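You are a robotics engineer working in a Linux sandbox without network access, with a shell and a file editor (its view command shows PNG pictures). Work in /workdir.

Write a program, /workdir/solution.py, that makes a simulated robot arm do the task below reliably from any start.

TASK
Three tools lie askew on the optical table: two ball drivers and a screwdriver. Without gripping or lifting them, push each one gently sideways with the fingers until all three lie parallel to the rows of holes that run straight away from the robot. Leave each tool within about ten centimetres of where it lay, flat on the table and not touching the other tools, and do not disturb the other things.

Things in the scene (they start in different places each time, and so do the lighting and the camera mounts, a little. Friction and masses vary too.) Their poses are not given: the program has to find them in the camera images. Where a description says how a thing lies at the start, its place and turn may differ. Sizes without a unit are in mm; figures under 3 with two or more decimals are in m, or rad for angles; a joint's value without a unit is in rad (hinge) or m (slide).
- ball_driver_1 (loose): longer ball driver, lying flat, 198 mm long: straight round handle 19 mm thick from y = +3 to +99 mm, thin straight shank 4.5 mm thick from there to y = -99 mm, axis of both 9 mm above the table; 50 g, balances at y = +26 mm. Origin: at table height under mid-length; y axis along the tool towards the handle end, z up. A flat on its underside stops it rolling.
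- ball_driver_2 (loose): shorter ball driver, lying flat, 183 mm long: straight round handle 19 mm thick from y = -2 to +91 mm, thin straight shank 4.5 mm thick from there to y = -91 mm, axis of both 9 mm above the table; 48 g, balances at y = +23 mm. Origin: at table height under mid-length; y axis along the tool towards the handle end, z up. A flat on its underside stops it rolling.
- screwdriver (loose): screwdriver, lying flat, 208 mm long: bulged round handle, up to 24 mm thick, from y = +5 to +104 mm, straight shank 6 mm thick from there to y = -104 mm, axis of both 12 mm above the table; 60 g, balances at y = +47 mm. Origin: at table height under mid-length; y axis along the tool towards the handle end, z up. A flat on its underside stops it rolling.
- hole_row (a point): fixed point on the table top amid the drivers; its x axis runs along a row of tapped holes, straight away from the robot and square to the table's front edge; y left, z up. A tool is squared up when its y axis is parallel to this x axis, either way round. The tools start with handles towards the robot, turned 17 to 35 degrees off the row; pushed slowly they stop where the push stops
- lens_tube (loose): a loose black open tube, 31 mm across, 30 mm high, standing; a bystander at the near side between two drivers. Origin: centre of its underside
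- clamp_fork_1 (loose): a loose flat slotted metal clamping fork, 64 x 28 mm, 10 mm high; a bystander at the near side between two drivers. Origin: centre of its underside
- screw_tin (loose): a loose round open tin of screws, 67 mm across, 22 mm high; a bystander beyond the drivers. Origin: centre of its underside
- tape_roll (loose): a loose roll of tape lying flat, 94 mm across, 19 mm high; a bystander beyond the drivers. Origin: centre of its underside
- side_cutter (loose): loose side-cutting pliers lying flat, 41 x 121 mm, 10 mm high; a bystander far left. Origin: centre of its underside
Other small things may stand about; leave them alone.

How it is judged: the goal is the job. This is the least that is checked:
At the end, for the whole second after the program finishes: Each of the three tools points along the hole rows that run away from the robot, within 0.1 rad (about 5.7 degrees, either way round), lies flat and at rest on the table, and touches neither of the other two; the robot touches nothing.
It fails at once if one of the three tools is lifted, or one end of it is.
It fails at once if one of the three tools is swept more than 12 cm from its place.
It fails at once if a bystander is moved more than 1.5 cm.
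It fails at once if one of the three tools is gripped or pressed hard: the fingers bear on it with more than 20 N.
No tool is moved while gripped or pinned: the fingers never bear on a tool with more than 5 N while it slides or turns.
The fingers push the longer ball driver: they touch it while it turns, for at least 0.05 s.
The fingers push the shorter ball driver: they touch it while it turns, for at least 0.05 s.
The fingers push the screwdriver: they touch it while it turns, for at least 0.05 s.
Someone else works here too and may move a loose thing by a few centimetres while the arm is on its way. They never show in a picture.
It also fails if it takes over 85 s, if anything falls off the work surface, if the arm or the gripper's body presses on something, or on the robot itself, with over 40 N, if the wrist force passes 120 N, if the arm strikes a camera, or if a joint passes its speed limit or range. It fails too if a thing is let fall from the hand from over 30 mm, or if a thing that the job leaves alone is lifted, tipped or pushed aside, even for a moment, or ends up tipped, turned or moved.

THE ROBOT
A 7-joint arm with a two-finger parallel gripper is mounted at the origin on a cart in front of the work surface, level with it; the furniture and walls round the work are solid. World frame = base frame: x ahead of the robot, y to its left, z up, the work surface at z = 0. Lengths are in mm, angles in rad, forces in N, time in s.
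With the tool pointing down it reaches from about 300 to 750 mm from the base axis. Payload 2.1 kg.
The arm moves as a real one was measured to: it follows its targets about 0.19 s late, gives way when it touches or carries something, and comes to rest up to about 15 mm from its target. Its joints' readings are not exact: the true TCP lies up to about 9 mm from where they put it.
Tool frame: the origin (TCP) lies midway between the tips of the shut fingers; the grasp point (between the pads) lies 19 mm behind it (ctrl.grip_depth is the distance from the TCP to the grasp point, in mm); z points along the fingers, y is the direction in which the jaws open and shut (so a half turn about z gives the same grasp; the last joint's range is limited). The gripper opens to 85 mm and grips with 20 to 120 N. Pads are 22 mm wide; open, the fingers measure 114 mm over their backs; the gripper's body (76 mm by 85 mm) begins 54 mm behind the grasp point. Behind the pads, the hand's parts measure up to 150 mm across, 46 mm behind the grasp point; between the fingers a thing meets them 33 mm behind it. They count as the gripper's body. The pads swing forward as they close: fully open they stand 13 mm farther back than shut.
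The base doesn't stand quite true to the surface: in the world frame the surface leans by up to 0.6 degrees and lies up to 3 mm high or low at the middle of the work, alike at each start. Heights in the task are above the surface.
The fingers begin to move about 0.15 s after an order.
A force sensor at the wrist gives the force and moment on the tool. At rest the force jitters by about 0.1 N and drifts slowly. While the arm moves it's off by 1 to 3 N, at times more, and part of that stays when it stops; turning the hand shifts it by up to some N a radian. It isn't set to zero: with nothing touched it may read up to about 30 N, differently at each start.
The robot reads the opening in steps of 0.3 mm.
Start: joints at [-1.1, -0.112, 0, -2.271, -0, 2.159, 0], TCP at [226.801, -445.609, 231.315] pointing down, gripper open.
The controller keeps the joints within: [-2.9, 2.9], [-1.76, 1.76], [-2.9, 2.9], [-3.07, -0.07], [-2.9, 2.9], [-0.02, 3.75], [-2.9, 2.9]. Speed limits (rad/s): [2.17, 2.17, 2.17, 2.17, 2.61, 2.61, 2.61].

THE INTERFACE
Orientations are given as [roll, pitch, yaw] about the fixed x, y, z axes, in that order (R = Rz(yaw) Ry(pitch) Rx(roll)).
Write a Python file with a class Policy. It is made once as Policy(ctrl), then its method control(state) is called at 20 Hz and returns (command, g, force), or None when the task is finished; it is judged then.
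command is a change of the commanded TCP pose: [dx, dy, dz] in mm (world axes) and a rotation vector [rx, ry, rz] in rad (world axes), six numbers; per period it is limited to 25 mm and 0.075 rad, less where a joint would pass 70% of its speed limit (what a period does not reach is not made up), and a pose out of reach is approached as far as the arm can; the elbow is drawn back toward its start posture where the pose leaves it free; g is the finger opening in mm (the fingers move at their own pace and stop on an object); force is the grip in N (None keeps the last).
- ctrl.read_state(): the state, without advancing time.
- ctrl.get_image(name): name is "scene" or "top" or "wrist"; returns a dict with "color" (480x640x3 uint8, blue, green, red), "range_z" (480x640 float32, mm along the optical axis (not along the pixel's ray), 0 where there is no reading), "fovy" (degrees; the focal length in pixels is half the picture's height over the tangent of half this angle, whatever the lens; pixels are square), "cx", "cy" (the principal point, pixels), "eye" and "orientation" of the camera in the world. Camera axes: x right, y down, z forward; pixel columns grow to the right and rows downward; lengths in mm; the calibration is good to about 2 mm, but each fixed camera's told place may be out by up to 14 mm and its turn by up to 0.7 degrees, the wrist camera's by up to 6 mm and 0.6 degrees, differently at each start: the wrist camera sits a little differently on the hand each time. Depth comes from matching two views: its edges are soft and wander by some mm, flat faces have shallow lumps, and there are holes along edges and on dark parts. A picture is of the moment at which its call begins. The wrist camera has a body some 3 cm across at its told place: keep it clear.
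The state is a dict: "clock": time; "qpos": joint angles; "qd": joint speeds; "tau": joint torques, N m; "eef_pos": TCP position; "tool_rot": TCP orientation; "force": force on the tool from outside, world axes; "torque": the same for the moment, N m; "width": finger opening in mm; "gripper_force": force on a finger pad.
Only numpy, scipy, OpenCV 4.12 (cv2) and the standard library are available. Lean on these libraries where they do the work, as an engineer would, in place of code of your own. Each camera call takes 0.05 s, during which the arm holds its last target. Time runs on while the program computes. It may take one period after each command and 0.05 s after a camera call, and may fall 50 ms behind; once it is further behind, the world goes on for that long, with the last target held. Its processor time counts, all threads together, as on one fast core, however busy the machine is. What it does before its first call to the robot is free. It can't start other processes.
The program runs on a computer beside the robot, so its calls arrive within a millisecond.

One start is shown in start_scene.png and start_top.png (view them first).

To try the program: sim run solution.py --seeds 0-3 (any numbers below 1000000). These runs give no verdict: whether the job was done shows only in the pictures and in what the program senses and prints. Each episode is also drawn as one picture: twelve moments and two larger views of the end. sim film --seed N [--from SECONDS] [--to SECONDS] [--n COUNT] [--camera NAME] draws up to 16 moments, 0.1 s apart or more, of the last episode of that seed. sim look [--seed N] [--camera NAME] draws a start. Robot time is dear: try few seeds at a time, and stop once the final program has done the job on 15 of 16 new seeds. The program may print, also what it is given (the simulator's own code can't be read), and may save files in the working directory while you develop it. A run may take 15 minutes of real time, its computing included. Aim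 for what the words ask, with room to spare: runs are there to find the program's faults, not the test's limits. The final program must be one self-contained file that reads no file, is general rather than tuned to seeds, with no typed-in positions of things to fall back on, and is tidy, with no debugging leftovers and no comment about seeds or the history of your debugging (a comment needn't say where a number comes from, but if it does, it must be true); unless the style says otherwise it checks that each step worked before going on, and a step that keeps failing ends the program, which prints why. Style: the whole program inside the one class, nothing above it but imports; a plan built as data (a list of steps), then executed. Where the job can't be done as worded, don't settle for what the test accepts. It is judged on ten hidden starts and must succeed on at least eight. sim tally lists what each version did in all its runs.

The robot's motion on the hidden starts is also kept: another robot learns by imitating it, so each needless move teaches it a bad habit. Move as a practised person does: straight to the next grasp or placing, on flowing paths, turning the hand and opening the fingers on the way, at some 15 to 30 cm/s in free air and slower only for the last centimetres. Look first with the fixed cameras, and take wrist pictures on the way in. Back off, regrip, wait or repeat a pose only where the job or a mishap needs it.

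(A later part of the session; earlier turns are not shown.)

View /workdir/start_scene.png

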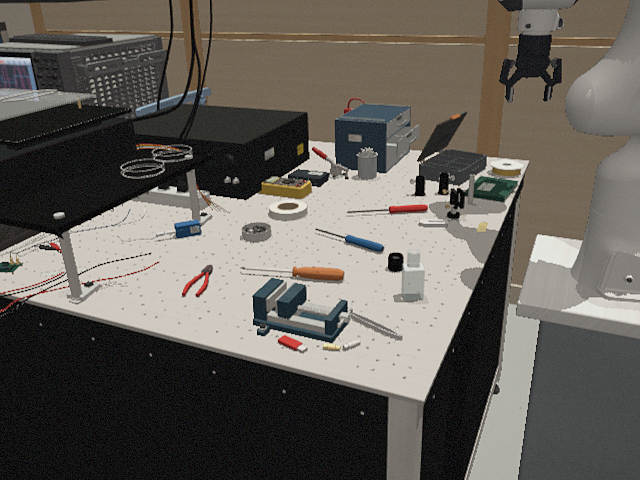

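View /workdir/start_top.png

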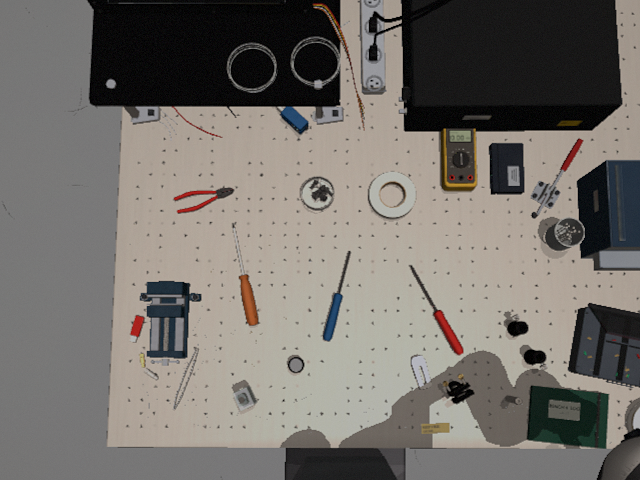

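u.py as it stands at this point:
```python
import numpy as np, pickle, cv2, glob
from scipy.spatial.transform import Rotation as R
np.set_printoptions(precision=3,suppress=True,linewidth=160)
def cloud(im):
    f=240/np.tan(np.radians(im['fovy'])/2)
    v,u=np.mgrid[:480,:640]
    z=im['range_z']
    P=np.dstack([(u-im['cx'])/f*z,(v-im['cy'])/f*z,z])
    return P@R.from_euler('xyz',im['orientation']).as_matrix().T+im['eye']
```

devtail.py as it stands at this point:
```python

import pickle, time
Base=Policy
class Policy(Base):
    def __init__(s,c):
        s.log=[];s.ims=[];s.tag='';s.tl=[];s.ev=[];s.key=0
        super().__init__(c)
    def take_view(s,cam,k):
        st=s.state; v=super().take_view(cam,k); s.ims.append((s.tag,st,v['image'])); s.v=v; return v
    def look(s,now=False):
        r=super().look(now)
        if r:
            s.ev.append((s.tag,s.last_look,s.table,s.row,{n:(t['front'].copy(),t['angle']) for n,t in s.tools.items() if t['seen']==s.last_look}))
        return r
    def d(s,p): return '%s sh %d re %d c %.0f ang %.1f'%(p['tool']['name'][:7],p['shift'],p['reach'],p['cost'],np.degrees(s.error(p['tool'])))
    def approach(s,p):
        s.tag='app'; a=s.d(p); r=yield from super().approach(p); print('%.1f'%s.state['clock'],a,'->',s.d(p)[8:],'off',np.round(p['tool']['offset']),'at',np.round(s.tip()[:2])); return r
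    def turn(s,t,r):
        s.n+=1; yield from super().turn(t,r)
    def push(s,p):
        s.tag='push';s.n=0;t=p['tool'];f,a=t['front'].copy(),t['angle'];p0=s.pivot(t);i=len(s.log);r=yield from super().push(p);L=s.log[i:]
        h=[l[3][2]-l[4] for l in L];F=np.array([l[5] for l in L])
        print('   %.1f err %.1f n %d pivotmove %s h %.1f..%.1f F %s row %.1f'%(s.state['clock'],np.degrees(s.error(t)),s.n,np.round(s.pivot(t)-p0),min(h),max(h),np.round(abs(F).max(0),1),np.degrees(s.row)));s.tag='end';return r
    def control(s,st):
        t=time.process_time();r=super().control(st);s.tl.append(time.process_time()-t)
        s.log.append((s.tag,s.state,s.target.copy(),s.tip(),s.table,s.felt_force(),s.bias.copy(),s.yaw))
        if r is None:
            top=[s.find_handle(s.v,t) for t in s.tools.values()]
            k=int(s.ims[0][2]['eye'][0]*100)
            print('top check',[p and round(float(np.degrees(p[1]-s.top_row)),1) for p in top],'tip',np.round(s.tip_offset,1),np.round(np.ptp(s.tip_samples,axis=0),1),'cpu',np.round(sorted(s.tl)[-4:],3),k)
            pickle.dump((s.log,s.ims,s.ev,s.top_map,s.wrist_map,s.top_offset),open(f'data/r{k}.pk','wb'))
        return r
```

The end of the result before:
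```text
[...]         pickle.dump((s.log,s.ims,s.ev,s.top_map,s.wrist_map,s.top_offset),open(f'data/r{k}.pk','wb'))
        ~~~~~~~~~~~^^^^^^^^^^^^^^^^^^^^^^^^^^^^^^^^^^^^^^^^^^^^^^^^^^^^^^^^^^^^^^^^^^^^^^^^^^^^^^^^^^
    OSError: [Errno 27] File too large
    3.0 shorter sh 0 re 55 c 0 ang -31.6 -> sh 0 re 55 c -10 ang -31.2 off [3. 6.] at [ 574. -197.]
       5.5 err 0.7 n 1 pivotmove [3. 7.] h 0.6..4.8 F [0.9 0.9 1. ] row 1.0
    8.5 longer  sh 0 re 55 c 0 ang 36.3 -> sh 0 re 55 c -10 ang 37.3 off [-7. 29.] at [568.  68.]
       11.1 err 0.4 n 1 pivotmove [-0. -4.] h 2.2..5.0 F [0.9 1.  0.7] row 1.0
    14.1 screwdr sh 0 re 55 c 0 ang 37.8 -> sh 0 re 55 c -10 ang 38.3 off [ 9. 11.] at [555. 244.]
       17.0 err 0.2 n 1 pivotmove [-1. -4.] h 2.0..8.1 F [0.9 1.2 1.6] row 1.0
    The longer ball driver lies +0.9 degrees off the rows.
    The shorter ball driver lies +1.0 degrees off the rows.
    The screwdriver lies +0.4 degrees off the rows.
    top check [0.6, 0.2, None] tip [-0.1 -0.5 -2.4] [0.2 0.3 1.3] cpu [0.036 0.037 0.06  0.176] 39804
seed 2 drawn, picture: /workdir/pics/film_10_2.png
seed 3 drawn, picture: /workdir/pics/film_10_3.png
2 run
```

```bash
cd /workdir; rm data/r*.pk; python3 - <<'E'
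s=open('devtail.py').read()
s=s.replace("pickle.dump((s.log,s.ims,s.ev,s.top_map,s.wrist_map,s.top_offset),","pickle.dump((s.log,[(t,st['clock'],cv2.imencode('.jpg',im['color'])[1]) for t,st,im in s.ims],s.ev,s.top_map,s.wrist_map,s.top_offset,s.ims[0],s.tools),")
open('devtail.py','w').write(s)
E
cat solution.py devtail.py > dev.py; sim run dev.py --seeds 32,120,55
```

View /workdir/pics/film_10_2.png

```text
seed 32: ran (23.87 s, 0.22 s of it while the program computed)
  peaks (forces smoothed over 0.04 s; joint_speed as a share of its limit): {'wrist_N': 1.88, 'joint_speed': 0.3}
  printed:
    3.1 shorter sh 0 re 55 c 0 ang -16.9 -> sh 0 re 55 c -10 ang -17.1 off [  3. -31.] at [ 633. -231.]
       5.2 err 1.4 n 1 pivotmove [1. 4.] h -0.1..5.1 F [1.3 2.5 1.2] row 0.6
    7.9 screwdr sh 42 re 55 c 22 ang 31.3 -> sh 42 re 55 c 12 ang 32.0 off [ 10. -25.] at [578. -59.]
       9.8 err 59.4 n 0 pivotmove [-45.  32.] h 0.4..7.9 F [0.9 2.4 1.3] row 0.6
    12.3 screwdr sh 0 re 55 c 0 ang 59.4 -> sh 0 re 55 c -10 ang 59.4 off [ 10. -25.] at [594.  49.]
       16.2 err -0.1 n 1 pivotmove [ 5. -9.] h 5.0..8.4 F [1.3 0.8 1.2] row 0.6
    19.3 longer  sh 0 re 55 c 0 ang 18.8 -> sh 0 re 55 c -10 ang 19.4 off [  5. -27.] at [550. 222.]
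       21.7 err -0.2 n 1 pivotmove [ 0. -2.] h -0.4..5.4 F [0.7 0.8 1.7] row 0.6
    The longer ball driver lies -0.1 degrees off the rows.
    The shorter ball driver lies +1.7 degrees off the rows.
    The screwdriver lies +0.5 degrees off the rows.
    top check [None, 1.3, -0.3] tip [-0.2  0.3 -2.5] [0.2 0.4 0.4] cpu [0.041 0.045 0.046 0.21 ] 38926
seed 120: ran (25.64 s, 0.24 s of it while the program computed)
  peaks (forces smoothed over 0.04 s; joint_speed as a share of its limit): {'wrist_N': 2.56, 'joint_speed': 0.41}
  printed:
    6.7 screwdr sh 15 re 55 c 20 ang 34.1 -> sh 0 re 42 c 18 ang 34.4 off [ 8. 10.] at [ 670. -130.]
       9.3 err 0.5 n 1 pivotmove [-3. -4.] h 5.5..9.0 F [1.1 0.9 1.2] row 0.8
    12.4 shorter sh 0 re 55 c 0 ang -20.8 -> sh 0 re 55 c -10 ang -20.2 off [5. 8.] at [634. -15.]
       14.7 err -0.2 n 1 pivotmove [2. 4.] h 3.3..4.8 F [1.  0.9 0.9] row 0.6
    17.2 longer  sh 15 re 55 c 20 ang 25.0 -> sh 42 re 55 c 12 ang 25.0 off [ 6. 10.] at [617. 113.]
       19.1 err 25.6 n 0 pivotmove [-20.  36.] h 0.1..5.5 F [1.  2.8 2.9] row 0.8
    21.2 longer  sh 0 re 55 c 0 ang 25.6 -> sh 0 re 55 c -10 ang 26.0 off [ 6. 10.] at [664. 183.]
       23.4 err 0.7 n 1 pivotmove [-0. -2.] h -0.3..6.3 F [1.2 0.9 1.2] row 0.6
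    The longer ball driver lies +0.5 degrees off the rows.
    The shorter ball driver lies -0.4 degrees off the rows.
    The screwdriver lies +0.7 degrees off the rows.
    top check [None, -0.4, 0.6] tip [-0.5  2.7  1.9] [0.1 0.5 0.4] cpu [0.044 0.045 0.05  0.238] 39044
seed 55: ran (25.27 s, 0.17 s of it while the program computed)
  peaks (forces smoothed over 0.04 s; joint_speed as a share of its limit): {'wrist_N': 4.98, 'joint_speed': 0.38}; upsets: ['ball_driver_1 was moved 21 mm at 1.2 s']
  printed:
    3.1 longer  sh 0 re 55 c 0 ang 18.5 -> sh 0 re 55 c -10 ang 18.5 off [24.  8.] at [ 601. -204.]
       5.1 err -0.5 n 1 pivotmove [-0. -1.] h 2.6..5.6 F [0.9 0.5 0.8] row 1.0
    8.1 screwdr sh 0 re 55 c 0 ang 24.9 -> sh 0 re 55 c -10 ang 26.7 off [20. -9.] at [543. -20.]
       10.5 err 0.1 n 1 pivotmove [-2. -1.] h 5.7..8.1 F [1.  1.  0.7] row 1.0
    13.7 shorter sh 0 re 30 c 14 ang -10.9 -> sh -28 re 30 c 17 ang -9.1 off [19. -5.] at [622. 241.]
       15.3 err -28.3 n 0 pivotmove [-12. -27.] h -0.3..5.4 F [2.5 4.2 7.4] row 1.2
    17.8 shorter sh -15 re 55 c 20 ang -28.3 -> sh -15 re 55 c 10 ang -27.9 off [19. -5.] at [605. 216.]
    push failed: something resists the push on the shorter ball driver
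    20.3 shorter sh 0 re 42 c 1 ang -28.4 -> sh 0 re 42 c -9 ang -30.6 off [19. -5.] at [661. 174.]
       23.0 err 0.1 n 1 pivotmove [2. 6.] h 2.4..6.2 F [1.  0.8 1.3] row 1.0
    The longer ball driver lies -0.3 degrees off the rows.
    The shorter ball driver lies -0.3 degrees off the rows.
    The screwdriver lies +0.0 degrees off the rows.
    top check [-0.7, None, -0.2] tip [-2.8  1.  -3.2] [0.2 0.5 1.2] cpu [0.037 0.04  0.046 0.15 ] 35364
seed 32 drawn, picture: /workdir/pics/film_13_32.png
seed 55 drawn, picture: /workdir/pics/film_13_55.png
seed 120 drawn, picture: /workdir/pics/film_13_120.png
3 run
```

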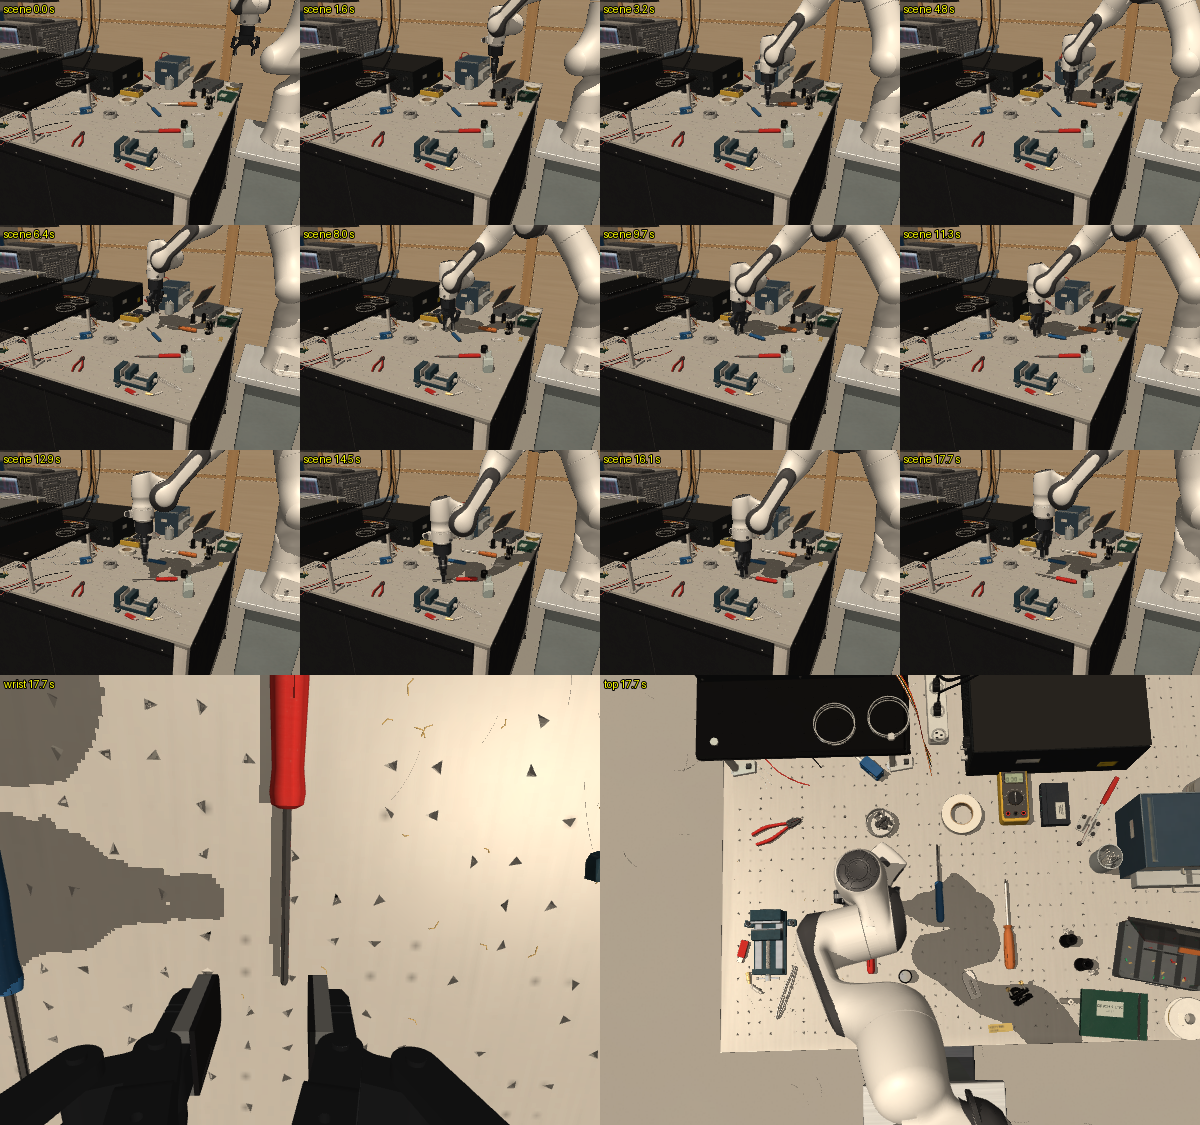

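```bash
cd /workdir; cat > v.py <<'E'
from u import *
import sys
def load(k): return pickle.load(open(f'data/r{k}.pk','rb'))
def show(k,a,b,st=1):
    log,ims,ev,*_=load(k); print('---',k)
    for t,s,tg,tip,tab,F,bias,yaw in log[::st]:
        if a<=s['clock']<=b: print(t,'%.2f'%s['clock'],np.round(tg-[0,0,tab],1),np.round(tip-[0,0,tab],1),'tab %.1f'%tab,'b',np.round(bias,1),'F',np.round(F,1),'yaw %.0f %.0f w %.0f'%(np.degrees(yaw),np.degrees(s['tool_rot'][2]),s['width']))
    for e in ev:
        if a<=e[1]<=b: print('%.2f'%e[1],{n[:4]:(np.round(f,1).tolist(),round(float(np.degrees(an)),1)) for n,(f,an) in e[4].items()})
def maps(k):
    log,ims,ev,tm,wm,off,top,tools=load(k)
    tm=np.roll(tm,np.rint(off/2).astype(int),(0,1))
    I=np.zeros(tm.shape+(3,),'u1');I[~np.isnan(wm)]=60;I[tm>4.5,2]=255;I[wm>4.5,1]=255
    for l in log: cv2.circle(I,(int((l[3][1]+560)/2),int((l[3][0]-200)/2)),0,(255,255,255))
    for t in tools.values():
        a=np.array([np.cos(t['angle']),np.sin(t['angle'])]);p=[tuple(int(x) for x in ((t['front']+a*s-[200,-560])/2)[::-1]) for s in (-t['handle'],t['shank'])];cv2.line(I,*p,(255,150,0))
    return cv2.resize(I[::-1,::-1][20:340,60:500],None,fx=1.5,fy=1.5,interpolation=0)
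E
python3 -c "
from v import *
show(38926,2.0,4.2);show(38926,7.2,9.9,2);show(38926,16,20.2,2);show(39044,1.5,6.7,4);show(35364,13.3,15.4,3)
cv2.imwrite('m.png',np.hstack([maps(k) for k in (38926,39044,35364)]))"; sim tally
```

View /workdir/m.png

```text
--- 38926
app 2.01 [ 603.2 -242.2  106.9] [ 556.  -254.1  122.1] tab 9.3 b [ 2.3 -1.9 -6.1] F [-0.6  0.4  0.7] yaw -17 -16 w 32
app 2.06 [ 611.4 -238.9  103.4] [ 566.7 -250.   118.4] tab 9.3 b [ 2.4 -2.  -6.2] F [ 0.9 -0.3  0.4] yaw -17 -16 w 32
app 2.11 [ 618.9 -236.    97.8] [ 576.2 -246.2  114.6] tab 9.3 b [ 2.5 -2.2 -6.3] F [ 1.1  0.1 -0. ] yaw -17 -16 w 32
app 2.21 [ 624.9 -233.5   90.2] [ 593.8 -239.1  106.6] tab 9.8 b [ 2.6 -2.7 -6.2] F [ 0.1 -0.2  0.1] yaw -17 -16 w 32
app 2.26 [ 629.1 -231.9   81.8] [ 601.9 -236.1  102.9] tab 9.8 b [ 2.7 -3.  -6.1] F [ 0.3  0.2 -0.1] yaw -16 -16 w 32
app 2.31 [ 631.3 -231.    72.9] [ 609.  -233.4   99. ] tab 9.8 b [ 2.9 -3.4 -6.1] F [-0.3  0.7  0.2] yaw -16 -16 w 32
app 2.36 [ 632.4 -230.6   64.4] [ 614.9 -231.4   94.9] tab 9.8 b [ 3.2 -3.8 -6.1] F [0.8 0.4 0.5] yaw -16 -16 w 32
app 2.46 [ 633.1 -230.3   56.5] [ 623.3 -228.9   84.1] tab 10.1 b [ 3.5 -4.2 -6. ] F [-0.2 -0.2 -0.1] yaw -16 -16 w 32
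app 2.51 [ 633.5 -230.1   46.6] [ 625.6 -228.    77.4] tab 10.1 b [ 4.  -4.6 -6. ] F [-0.1  0.9  0.1] yaw -16 -16 w 32
app 2.56 [ 633.9 -230.    36.9] [ 626.7 -227.5   70.4] tab 10.1 b [ 4.6 -5.  -6. ] F [ 0.6  0.1 -0. ] yaw -16 -16 w 32
app 2.61 [ 634.1 -229.9   28.3] [ 627.2 -227.3   63.7] tab 10.1 b [ 5.2 -5.4 -6. ] F [-0.1  0.4 -0.7] yaw -16 -16 w 32
app 2.71 [ 634.4 -229.7   20.9] [ 628.4 -228.4   49.8] tab 10.2 b [ 5.8 -5.7 -6. ] F [-0.3  0.5 -0.1] yaw -16 -16 w 32
app 2.76 [ 634.6 -229.6   15.9] [ 629.  -229.1   42.1] tab 10.2 b [ 6.3 -5.8 -6. ] F [-0.6 -0.6 -0.6] yaw -16 -16 w 32
app 2.81 [ 634.8 -229.5   12.3] [ 629.3 -229.7   34.6] tab 10.2 b [ 6.9 -5.8 -6. ] F [-0.1  0.2 -0.8] yaw -16 -16 w 32
app 2.86 [ 634.9 -229.5    9.8] [ 629.6 -230.    27.7] tab 10.2 b [ 7.4 -5.8 -6. ] F [-0.7 -0.2 -1. ] yaw -16 -16 w 32
app 2.96 [ 634.8 -229.2    8. ] [ 630.6 -230.6   15.8] tab 10.2 b [ 7.9 -5.7 -5.8] F [-0.5  0.3 -0.9] yaw -16 -16 w 32
app 3.01 [ 634.7 -229.     6.8] [ 631.3 -230.8   11.1] tab 10.2 b [ 8.3 -5.5 -5.5] F [-0.4 -0.7 -1.3] yaw -16 -16 w 32
app 3.06 [ 634.6 -228.8    6. ] [ 632.  -230.8    7.5] tab 10.2 b [ 8.7 -5.4 -5.2] F [-0.4  0.1 -0.7] yaw -16 -16 w 32
push 3.11 [ 634.8 -228.1    5.5] [ 632.7 -230.8    5.1] tab 10.2 b [ 8.9 -5.2 -4.7] F [-0.4 -0.3 -1.1] yaw -16 -16 w 32
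push 3.21 [ 635.2 -226.6    5.1] [ 634.  -230.8    2.7] tab 10.3 b [ 9.  -5.  -4.2] F [-0.8 -0.5 -0.7] yaw -16 -16 w 32
push 3.26 [ 635.8 -224.5    4.8] [ 634.6 -230.7    2.4] tab 10.3 b [ 9.  -4.8 -3.7] F [-0.5 -0.4 -1.2] yaw -16 -16 w 32
push 3.31 [ 636.6 -221.8    4.6] [ 635.3 -230.6    2.6] tab 10.3 b [ 8.9 -4.6 -3.3] F [-0.7 -0.1 -1. ] yaw -16 -16 w 32
push 3.36 [ 637.4 -219.2    4.5] [ 635.9 -230.2    3. ] tab 10.3 b [ 8.8 -4.4 -3. ] F [-0.5 -0.  -0.6] yaw -16 -16 w 32
push 3.46 [ 638.1 -216.5    4.3] [ 637.3 -228.5    3.4] tab 10.3 b [ 8.6 -4.1 -2.9] F [-0.7 -0.9  0.1] yaw -16 -16 w 32
push 3.51 [ 638.9 -213.9    4.2] [ 638.1 -226.8    3.5] tab 10.3 b [ 8.4 -3.9 -2.7] F [-0.4 -0.8 -0.1] yaw -16 -16 w 32
push 3.56 [ 639.7 -211.3    4.2] [ 638.7 -224.8    3.4] tab 10.3 b [ 8.2 -3.5 -2.6] F [-0.7 -0.3 -0.1] yaw -16 -16 w 32
push 3.61 [ 640.4 -208.6    4.1] [ 639.5 -222.6    3.4] tab 10.3 b [ 7.9 -3.2 -2.5] F [ 0.  -0.1 -0.7] yaw -16 -16 w 32
push 3.71 [ 641.  -205.9    4.1] [ 641.  -218.1    3.2] tab 10.3 b [ 7.7 -3.  -2.3] F [-0.4 -0.6 -0.2] yaw -15 -16 w 32
push 3.76 [ 641.6 -203.4    4.1] [ 641.8 -215.6    3.2] tab 10.3 b [ 7.4 -2.8 -2.2] F [-0.4 -0.3 -0.1] yaw -14 -16 w 32
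push 3.81 [ 642.  -201.1    4. ] [ 642.6 -213.2    3.1] tab 10.3 b [ 7.  -2.6 -2.1] F [-0.5 -0.5  0.3] yaw -12 -15 w 32
push 3.86 [ 642.4 -199.1    4. ] [ 643.3 -210.9    3.1] tab 10.3 b [ 6.7 -2.3 -2. ] F [ 0.1 -0.4 -0.3] yaw -11 -15 w 32
push 3.96 [ 642.4 -197.4    4. ] [ 644.9 -206.2    3.1] tab 10.3 b [ 6.3 -2.2 -1.8] F [-0.6 -0.3  0.2] yaw -10 -14 w 32
push 4.01 [ 642.3 -195.8    4. ] [ 645.5 -204.     3.1] tab 10.3 b [ 5.8 -2.1 -1.7] F [-0.6  0.3 -0.2] yaw -8 -14 w 32
push 4.06 [ 642.2 -194.5    4. ] [ 646.1 -202.1    3.1] tab 10.3 b [ 5.4 -1.9 -1.6] F [-0.1 -0.2 -0.5] yaw -7 -13 w 32
push 4.11 [ 642.1 -193.3    4. ] [ 646.6 -200.6    3.1] tab 10.3 b [ 4.9 -1.7 -1.5] F [ 0.2 -0.2  0.1] yaw -6 -12 w 32
2.16 {'shor': ([582.1, -214.1], -16.4)}
2.41 {'shor': ([581.9, -214.0], -16.5)}
2.66 {'shor': ([582.4, -213.7], -16.5)}
2.91 {'shor': ([581.8, -212.8], -16.5)}
3.16 {'shor': ([581.9, -212.6], -16.4)}
3.41 {'shor': ([581.8, -212.5], -16.4)}
3.66 {'shor': ([582.8, -212.9], -16.4)}
3.91 {'shor': ([581.7, -209.4], -11.7)}
4.16 {'shor': ([584.2, -206.0], -5.8)}
--- 38926
app 7.21 [579.3 -58.2   9.5] [569.9 -57.2  14.3] tab 8.6 b [ 2.3 -1.5 -2.6] F [ 0.2  0.2 -1.1] yaw 32 31 w 50
app 7.31 [579.3 -58.2   8.2] [571.9 -57.5  13.5] tab 8.6 b [ 3.8 -1.7 -3.7] F [ 0.2 -0.2 -0.9] yaw 33 31 w 50
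app 7.46 [579.4 -58.1   7.6] [574.4 -58.2  13. ] tab 8.6 b [ 5.  -1.8 -4.6] F [-0.4 -0.  -0.4] yaw 33 31 w 50
app 7.56 [579.4 -58.1   7.3] [575.5 -58.6  12.1] tab 8.6 b [ 6.  -1.7 -5.5] F [-0.2 -0.1 -0.8] yaw 33 32 w 50
app 7.71 [579.4 -58.1   7.1] [576.7 -59.1  10.1] tab 8.7 b [ 6.7 -1.5 -6.2] F [ 0.3 -0.1 -0.9] yaw 33 32 w 50
app 7.81 [579.4 -58.1   7.1] [577.4 -59.2   8.8] tab 8.7 b [ 7.2 -1.2 -6.7] F [ 0.5  0.1 -0.7] yaw 33 32 w 50
push 7.96 [576.7 -53.9   7. ] [578.4 -59.3   7.5] tab 8.8 b [ 7.5 -1.  -6.8] F [ 0.2  0.2 -0.8] yaw 33 32 w 50
push 8.06 [573.7 -49.2   7. ] [578.8 -59.    6.9] tab 8.8 b [ 7.6 -0.7 -6.8] F [-0.2 -0.1 -0.6] yaw 33 32 w 50
push 8.21 [570.8 -44.6   7. ] [579.  -55.7   6.6] tab 8.8 b [ 7.1 -0.3 -6.8] F [-0.   0.3 -0.4] yaw 33 32 w 50
push 8.31 [567.8 -40.    7. ] [579.2 -52.1   6.4] tab 8.8 b [ 6.1  0.3 -6.6] F [-0.  -0.1 -0.6] yaw 33 33 w 50
push 8.46 [564.8 -35.3   7. ] [577.4 -45.9   4.1] tab 8.7 b [ 4.8  0.6 -6. ] F [-0.3  0.6 -0.8] yaw 33 33 w 50
push 8.56 [561.9 -30.7   7. ] [575.3 -41.9   1.9] tab 8.7 b [ 3.6  1.1 -4.9] F [ 0.3  0.  -0.8] yaw 33 33 w 50
push 8.71 [558.9 -26.1   7. ] [572.5 -36.9   0.5] tab 8.7 b [ 2.3  1.4 -3.5] F [ 0.7 -0.5 -0.7] yaw 33 33 w 50
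push 8.81 [555.9 -21.4   7. ] [569.4 -33.1   0.7] tab 8.7 b [ 1.1  1.9 -2.1] F [ 0.4 -0.3 -0.8] yaw 33 33 w 50
push 8.96 [553.1 -16.9   7.1] [564.  -26.3   1.7] tab 8.6 b [-0.1  2.1 -0.7] F [-0.   0.7 -1. ] yaw 33 34 w 50
push 9.06 [551.4 -14.3   7. ] [560.6 -21.9   2.9] tab 8.6 b [-1.2  2.3  0.4] F [ 0.  -0.2 -0.4] yaw 33 34 w 50
push 9.21 [550.5 -13.    7.1] [555.9 -16.4   5.2] tab 8.4 b [-2.   2.3  1. ] F [-0.2  0.2 -0.4] yaw 33 34 w 50
push 9.31 [550.1 -12.4   7.1] [553.5 -13.9   6.6] tab 8.4 b [-2.6  2.3  1.2] F [ 0.1  0.2 -0.6] yaw 33 34 w 50
push 9.41 [550.1 -12.4   7. ] [551.4 -12.7   7.5] tab 8.4 b [-2.9  2.1  1.1] F [-0.1 -0.1 -1. ] yaw 33 34 w 50
push 9.51 [551.4 -14.3   7. ] [549.9 -12.3   7.8] tab 8.4 b [-2.9  2.   1. ] F [-0.   0.  -1.3] yaw 33 34 w 50
push 9.61 [553.1 -17.    7. ] [549.  -12.5   7.9] tab 8.4 b [-2.6  2.1  0.8] F [-0.2  0.1 -1.2] yaw 33 33 w 50
app 9.76 [553.8 -18.1   9.4] [549.  -14.8   8. ] tab 8.3 b [-2.2  2.1  0.6] F [-0.1  0.1 -0.5] yaw 33 33 w 50
app 9.86 [554.2 -18.7  20.6] [548.9 -17.    7.9] tab 8.3 b [-1.2  2.   0.4] F [ 0.1  0.2 -0.3] yaw 33 33 w 50
7.36 {}
7.61 {}
7.86 {}
8.11 {'scre': ([615.0, -35.8], 31.9)}
8.36 {'scre': ([614.5, -35.1], 32.6)}
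8.61 {'scre': ([611.9, -31.3], 34.9)}
8.86 {'scre': ([599.3, -18.0], 43.3)}
9.11 {'scre': ([582.4, -5.2], 52.9)}
9.71 {'scre': ([555.2, 10.5], 60.0)}
--- 38926
push 16.01 [651.4 -48.3   7. ] [652.5 -54.2   6.7] tab 10.3 b [ 2.4  1.2 -2. ] F [-0.2 -0.  -0.2] yaw 2 3 w 32
app 16.16 [651.4 -46.9   9.3] [652.5 -53.7   6.7] tab 10.2 b [ 2.1  1.6 -1.9] F [-0.2 -0.3 -0.4] yaw 2 3 w 32
app 16.26 [651.4 -46.3  20.5] [652.6 -52.2   6.6] tab 10.2 b [ 1.9  2.5 -1.8] F [ 0.1  0.  -0.1] yaw 2 3 w 32
app 16.36 [650.4 -43.6  38.8] [652.8 -50.4   6.7] tab 10.2 b [ 1.5  3.4 -1.7] F [-0.4 -0.2 -0.7] yaw 2 3 w 32
app 16.46 [646.3 -32.6  57.9] [653.7 -48.6   9.8] tab 10.2 b [ 1.1  3.8 -1.6] F [-0.3 -0.3 -0.5] yaw 2 3 w 32
app 16.56 [639.  -13.2  76.7] [654.7 -45.4  20.3] tab 10.2 b [ 0.5  3.9 -1.5] F [ 0.5 -0.8 -0.8] yaw 2 3 w 32
app 16.66 [629.6  12.1  89.9] [655.6 -37.4  38.2] tab 10.2 b [-0.   3.9 -1.4] F [ 0.3 -1.3 -0.5] yaw 5 2 w 32
app 16.76 [619.7  38.3  95.2] [654.5 -21.5  59.7] tab 10.2 b [-0.4  3.9 -1.2] F [-0.1 -1.2  1.2] yaw 10 3 w 32
app 16.86 [609.9  64.5  97.7] [648.8   3.2  78.9] tab 10.2 b [-0.8  3.9 -0.6] F [0.1 1.2 0.6] yaw 14 5 w 32
app 17.01 [600.   90.7  99. ] [632.7  48.4  94.8] tab 9.9 b [-1.3  3.9 -0.2] F [-0.5  0.7  0.5] yaw 17 10 w 32
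app 17.11 [590.2 116.9  99.5] [620.4  73.1  97.4] tab 9.9 b [-1.9  3.8  0. ] F [0.  0.7 1.1] yaw 18 12 w 32
app 17.26 [579.8 142.9 100. ] [603.2 103.5  97.1] tab 9.5 b [-2.4  3.7  0.5] F [-0.6  0.6  0.1] yaw 19 16 w 32
app 17.36 [570.2 167.  100. ] [593.6 121.8  96.6] tab 9.5 b [-2.7  3.6  1.3] F [ 0.3 -0.7 -1.2] yaw 19 17 w 32
app 17.51 [562.  186.7  99.8] [579.6 151.1  97.4] tab 9.1 b [-2.9  3.5  2. ] F [-0.   0.9 -0.3] yaw 19 19 w 32
app 17.61 [555.4 202.5  95.1] [571.  170.4  98.3] tab 9.1 b [-3.1  3.5  2.6] F [ 0.8 -0.6  1.1] yaw 20 19 w 32
app 17.76 [551.  214.3  83.2] [559.9 194.8  99. ] tab 8.7 b [-3.   3.2  2.7] F [0.3 0.3 0.2] yaw 20 20 w 32
app 17.86 [549.5 219.3  65.7] [553.9 206.9  96.9] tab 8.7 b [-2.8  3.   2.6] F [-0.5  0.3  0.1] yaw 20 20 w 32
app 18.01 [549.4 219.7  45.9] [546.6 217.6  87.7] tab 8.5 b [-2.   2.5  2.4] F [-0.4 -0.3  0.3] yaw 20 20 w 32
app 18.11 [549.3 219.9  27.7] [543.4 220.5  76.6] tab 8.5 b [-0.7  2.2  2.2] F [-0.2  0.5  0.4] yaw 20 20 w 32
app 18.26 [549.1 220.3  15.7] [542.7 221.   53.3] tab 8.4 b [0.8 1.9 2. ] F [ 0.1  0.2 -0.2] yaw 20 20 w 32
app 18.36 [548.9 220.5   9.7] [542.  220.7  36.9] tab 8.4 b [2.2 1.7 1.6] F [-0.8 -0.6 -1.4] yaw 20 20 w 32
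app 18.51 [549.5 221.2   6.8] [541.1 219.6  18.6] tab 8.3 b [3.7 1.8 0.9] F [-0.3 -0.7 -0.6] yaw 20 20 w 32
app 18.61 [549.8 221.6   5.4] [541.5 219.1  12.3] tab 8.3 b [5.1 2.1 0.2] F [-0.1 -0.2 -0.5] yaw 20 20 w 32
app 18.76 [549.9 221.9   4.7] [544.2 219.7   9.6] tab 8.3 b [ 6.5  2.5 -0.4] F [ 0.3 -0.5  0.1] yaw 20 20 w 32
app 18.86 [549.9 222.1   4.3] [546.3 220.3   9.3] tab 8.3 b [ 7.4  2.8 -1.3] F [-0.  -0.3  0.2] yaw 20 20 w 32
app 19.01 [549.9 222.    4.2] [548.6 221.1   8.5] tab 8.3 b [ 7.8  3.  -2.3] F [ 0.4  0.3 -0.5] yaw 20 20 w 32
app 19.11 [549.8 222.    4.1] [549.3 221.6   7.6] tab 8.3 b [ 8.   3.2 -3.1] F [ 0.1 -0.  -0.5] yaw 20 20 w 32
app 19.26 [549.8 221.9   4. ] [549.7 221.7   5.9] tab 8.3 b [ 8.   3.3 -3.6] F [-0.   0.1 -0.1] yaw 20 20 w 32
push 19.36 [550.6 219.8   4. ] [549.9 221.6   5. ] tab 8.3 b [ 8.   3.3 -3.9] F [0.  0.  0.1] yaw 20 20 w 32
push 19.51 [552.4 215.1   4. ] [550.2 221.1   4.3] tab 8.3 b [ 7.9  3.4 -4. ] F [ 0.1  0.1 -0.2] yaw 20 20 w 32
push 19.61 [554.4 210.    4. ] [550.7 219.8   4.1] tab 8.3 b [ 7.9  3.4 -4. ] F [-0.1  0.3  0. ] yaw 20 20 w 32
push 19.76 [556.2 204.8   4. ] [552.6 215.2   4. ] tab 8.4 b [ 7.9  3.3 -4. ] F [-0.4 -0.1  0. ] yaw 20 20 w 32
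push 19.86 [557.8 199.6   4. ] [554.1 211.5   4. ] tab 8.4 b [ 8.  3. -4.] F [-0.2 -0.1 -0.2] yaw 18 19 w 32
push 20.01 [558.6 194.4   4. ] [556.6 204.9   3.9] tab 8.4 b [ 8.   2.8 -4. ] F [0.3 0.  0.3] yaw 15 19 w 32
push 20.11 [559.2 190.4   4. ] [558.4 199.9   3.8] tab 8.4 b [ 7.9  2.6 -3.9] F [-0.  -0.2 -0.4] yaw 12 18 w 32
16.11 {'scre': ([591.9, -42.2], 0.5)}
16.91 {'scre': ([595.1, -43.0], 0.7)}
17.16 {'long': ([497.7, 200.4], 19.7), 'scre': ([596.3, -42.3], 0.9)}
17.41 {'long': ([496.8, 200.4], 19.9)}
17.66 {'long': ([498.0, 201.1], 19.8)}
17.91 {'long': ([497.7, 201.2], 20.1)}
18.16 {'long': ([497.2, 201.8], 20.1)}
18.41 {'long': ([498.4, 202.9], 20.2)}
18.66 {'long': ([498.4, 203.2], 20.3)}
18.91 {'long': ([498.2, 203.0], 20.1)}
19.16 {'long': ([498.1, 203.0], 20.0)}
19.41 {'long': ([498.6, 203.2], 20.2)}
19.66 {'long': ([498.6, 203.3], 19.9)}
19.91 {'long': ([496.6, 202.6], 20.3)}
20.16 {'long': ([498.5, 198.5], 10.8)}
--- 39044
app 1.73 [ 527.7 -233.4  123.3] [ 478.  -256.4  137.2] tab 4.2 b [ 1.8 -0.5 -4.9] F [0.2 0.7 0.6] yaw 29 17 w 50
app 1.98 [ 566.7 -206.1  107.8] [ 522.  -226.8  123.3] tab 4.4 b [ 2.1 -0.8 -5.2] F [ 0.2  0.9 -0.6] yaw 32 27 w 50
app 2.23 [ 591.5 -186.7  101.7] [ 561.1 -199.5  107.1] tab 4.7 b [ 2.6 -1.4 -5.6] F [ 0.1 -0.6 -0.3] yaw 34 32 w 50
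app 2.48 [ 607.4 -173.7  102.6] [ 588.8 -181.7   98. ] tab 5.0 b [ 3.7 -2.5 -4.7] F [ 0.5  0.2 -0.4] yaw 34 34 w 50
app 2.73 [ 638.7 -151.7  108.3] [ 609.8 -170.    97.6] tab 5.2 b [ 3.9 -3.  -2.8] F [-1.  -0.5  0. ] yaw 35 35 w 32
app 2.98 [ 644.8 -147.7  107.5] [ 638.3 -149.3  109.1] tab 5.6 b [ 4.5 -3.1 -1.8] F [0.6 0.8 0.5] yaw 35 35 w 50
app 3.23 [ 623.4 -163.5  102.4] [ 646.5 -146.8  107. ] tab 5.8 b [ 4.4 -4.  -2.2] F [-0.3  0.1  0.2] yaw 35 35 w 50
app 3.48 [ 608.2 -174.4  100.6] [ 631.5 -167.3   97.7] tab 5.8 b [ 3.5 -3.8 -1.4] F [-1.  -0.3 -0.2] yaw 35 34 w 50
app 3.73 [ 603.7 -177.1  100.2] [ 615.3 -181.5   94.4] tab 5.7 b [ 1.2 -1.8  1.4] F [-0.5 -0.2 -0.5] yaw 35 34 w 50
app 3.98 [ 603.  -177.3  100.1] [ 608.3 -180.6   98.8] tab 5.6 b [-1.4  0.5  3.1] F [-0.5 -0.   0.2] yaw 35 34 w 50
app 4.22 [ 603.2 -176.9  100.1] [ 603.8 -179.2  100.9] tab 5.5 b [-2.5  1.6  3. ] F [ 0.2 -0.1 -0. ] yaw 35 34 w 50
app 4.47 [ 603.3 -176.8  100. ] [ 602.5 -177.5  100.5] tab 5.5 b [-2.4  2.1  2.7] F [-0.1  0.1 -0.1] yaw 35 34 w 50
app 4.72 [ 603.4 -176.9  100. ] [ 602.6 -176.7  100. ] tab 5.5 b [-2.   2.1  2.7] F [-0.1  0.1  0.1] yaw 35 34 w 50
app 4.97 [ 608.9 -173.1  101.4] [ 602.5 -176.7   99.7] tab 5.5 b [-1.6  2.1  2.8] F [ 0.1 -0.1 -0. ] yaw 35 34 w 50
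app 5.22 [ 639.6 -152.   103. ] [ 606.5 -171.9   99.3] tab 5.5 b [-1.3  2.   3.4] F [-0.1 -0.5 -0.2] yaw 34 34 w 32
app 5.47 [ 663.5 -138.4   99.1] [ 634.4 -152.5  106.8] tab 5.7 b [-1.8  4.6  4. ] F [0.7 0.5 0.5] yaw 34 35 w 32
app 5.72 [ 665.  -136.4   94.1] [ 658.  -133.8  104. ] tab 6.2 b [0.3 3.4 1.2] F [0.2 0.8 0.1] yaw 35 35 w 50
app 5.97 [ 669.3 -132.6   60.7] [ 662.3 -135.6   90.9] tab 6.3 b [1.8 2.3 0.9] F [-0.6 -0.5 -0. ] yaw 35 35 w 32
app 6.22 [ 670.7 -131.3   24.5] [ 662.8 -133.4   61. ] tab 6.1 b [4.5 2.9 0.9] F [ 0.6 -0.4 -0.7] yaw 35 35 w 32
app 6.47 [ 671.4 -130.3   11.2] [ 665.6 -130.5   22.4] tab 6.1 b [7.2 2.8 0.6] F [-0.8 -0.7 -0.8] yaw 35 36 w 32
1.62 {}
1.88 {}
2.12 {'scre': ([637.7, -152.6], 34.4)}
2.38 {'shor': ([580.7, 1.2], -20.8), 'scre': ([638.0, -152.5], 34.8)}
2.62 {'shor': ([583.2, 0.2], -20.8), 'scre': ([638.7, -152.7], 34.6)}
2.88 {'shor': ([581.9, 0.3], -20.2), 'scre': ([637.2, -154.5], 34.5)}
3.12 {'shor': ([582.5, -0.4], -19.6), 'scre': ([637.5, -154.6], 34.6)}
3.38 {'shor': ([583.2, -0.7], -20.1), 'scre': ([638.1, -153.7], 34.6)}
3.62 {'scre': ([636.3, -154.3], 34.6)}
3.88 {'shor': ([582.2, 0.5], -21.4), 'scre': ([637.7, -153.0], 34.7)}
4.12 {'shor': ([582.8, 0.2], -21.6), 'scre': ([637.9, -153.0], 34.5)}
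4.38 {'shor': ([582.6, 0.2], -21.6), 'scre': ([637.9, -153.0], 34.6)}
4.62 {'shor': ([582.5, 0.1], -22.0), 'scre': ([638.1, -153.0], 34.6)}
4.88 {'shor': ([582.0, 0.6], -20.4), 'scre': ([638.2, -152.9], 34.4)}
5.12 {'shor': ([582.3, 0.6], -21.1), 'scre': ([638.3, -152.7], 34.5)}
5.38 {'shor': ([582.9, 0.4], -20.1), 'scre': ([637.4, -153.9], 34.4)}
5.62 {'shor': ([582.1, 0.0], -19.8), 'scre': ([638.5, -153.7], 34.7)}
5.88 {'shor': ([583.8, -0.4], -20.0), 'scre': ([636.0, -155.4], 34.7)}
6.12 {'scre': ([636.9, -154.6], 34.8)}
6.38 {'scre': ([637.2, -153.8], 34.9)}
6.62 {'scre': ([638.6, -152.5], 35.2)}
--- 35364
app 13.44 [620.  241.5   4.2] [622.  242.    6.1] tab 10.2 b [12.8  3.1 -5.5] F [ 0.1 -0.6  0.1] yaw -8 -8 w 50
app 13.59 [620.  241.4   4.1] [622.4 241.6   5.9] tab 10.2 b [11.9  3.1 -6. ] F [ 0.  -0.5 -0.1] yaw -8 -8 w 50
push 13.79 [619.3 236.5   4. ] [622.2 241.1   5.3] tab 10.2 b [11.1  3.2 -6.5] F [-0.  -0.6 -0.4] yaw -8 -8 w 50
push 13.99 [618.2 228.4   4. ] [622.7 238.9   4.7] tab 10.2 b [10.1  3.2 -6.8] F [ 0.2 -0.5  0.5] yaw -8 -8 w 50
push 14.19 [617.1 220.2   4. ] [624.  232.7   3. ] tab 10.2 b [ 8.4  2.6 -6.8] F [ 0.2 -0.8  0.1] yaw -8 -9 w 50
push 14.34 [615.9 212.    4. ] [623.6 227.   -0.3] tab 10.2 b [ 6.3  1.6 -5.1] F [-2.5  4.2  7.4] yaw -8 -9 w 50
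push 14.54 [614.8 204.2   4. ] [622.5 221.1  -0.2] tab 10.2 b [ 4.2  0.2 -3.6] F [0.2 0.2 0.1] yaw -8 -9 w 50
push 14.74 [614.3 200.4   4. ] [620.1 209.   -0. ] tab 10.2 b [ 2.2 -1.  -2.1] F [ 0.  -0.5 -0.3] yaw -8 -9 w 50
push 14.89 [614.2 199.5   4. ] [617.6 201.5   0.4] tab 10.2 b [ 0.8 -1.4 -0.8] F [ 0.2 -1.1 -0.3] yaw -8 -9 w 50
push 15.04 [614.5 201.7   4. ] [615.4 198.4   1.7] tab 10.2 b [ 0.2 -1.   0.2] F [ 0.1 -0.9 -0.1] yaw -8 -9 w 50
push 15.19 [615.1 205.6   4. ] [614.1 198.    3.5] tab 10.2 b [ 0.1 -0.5  0.6] F [ 0.1 -0.2 -0.1] yaw -8 -9 w 50
app 15.39 [615.2 206.9  17.6] [614.1 199.8   5. ] tab 10.1 b [0.3 1.1 0.4] F [ 0.  -0.1 -0.3] yaw -8 -9 w 50
13.39 {'shor': ([644.7, 237.7], -8.3)}
13.64 {'shor': ([644.8, 238.1], -7.9)}
13.89 {'shor': ([644.8, 238.3], -7.8)}
14.14 {'shor': ([644.8, 238.1], -8.0)}
14.39 {'shor': ([644.8, 237.9], -8.1)}
14.64 {'shor': ([641.7, 225.9], -14.3)}
15.24 {'shor': ([629.9, 202.9], -27.1)}
version 1, probe0.py: 4 runs, on seeds 1-4; peak wrist force 0 N, highest fall 0 mm, largest shift of a thing to be left alone 0 mm
version 2, probe1.py: 1 runs, on seeds 4; peak wrist force 8 N, highest fall 0 mm, largest shift of a thing to be left alone 0 mm
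version 3, probe2.py: 3 runs, on seeds 2-3,5; peak wrist force 8 N, highest fall 0 mm, largest shift of a thing to be left alone 0 mm
version 4, dev.py: 2 runs, on seeds 2-3; peak wrist force 2 N, highest fall 0 mm, largest shift of a thing to be left alone 0 mm
version 5, dev.py: 3 runs, on seeds 32,55,120; peak wrist force 5 N, highest fall 0 mm, largest shift of a thing to be left alone 0 mm
The program as it stands hasn't run.
```

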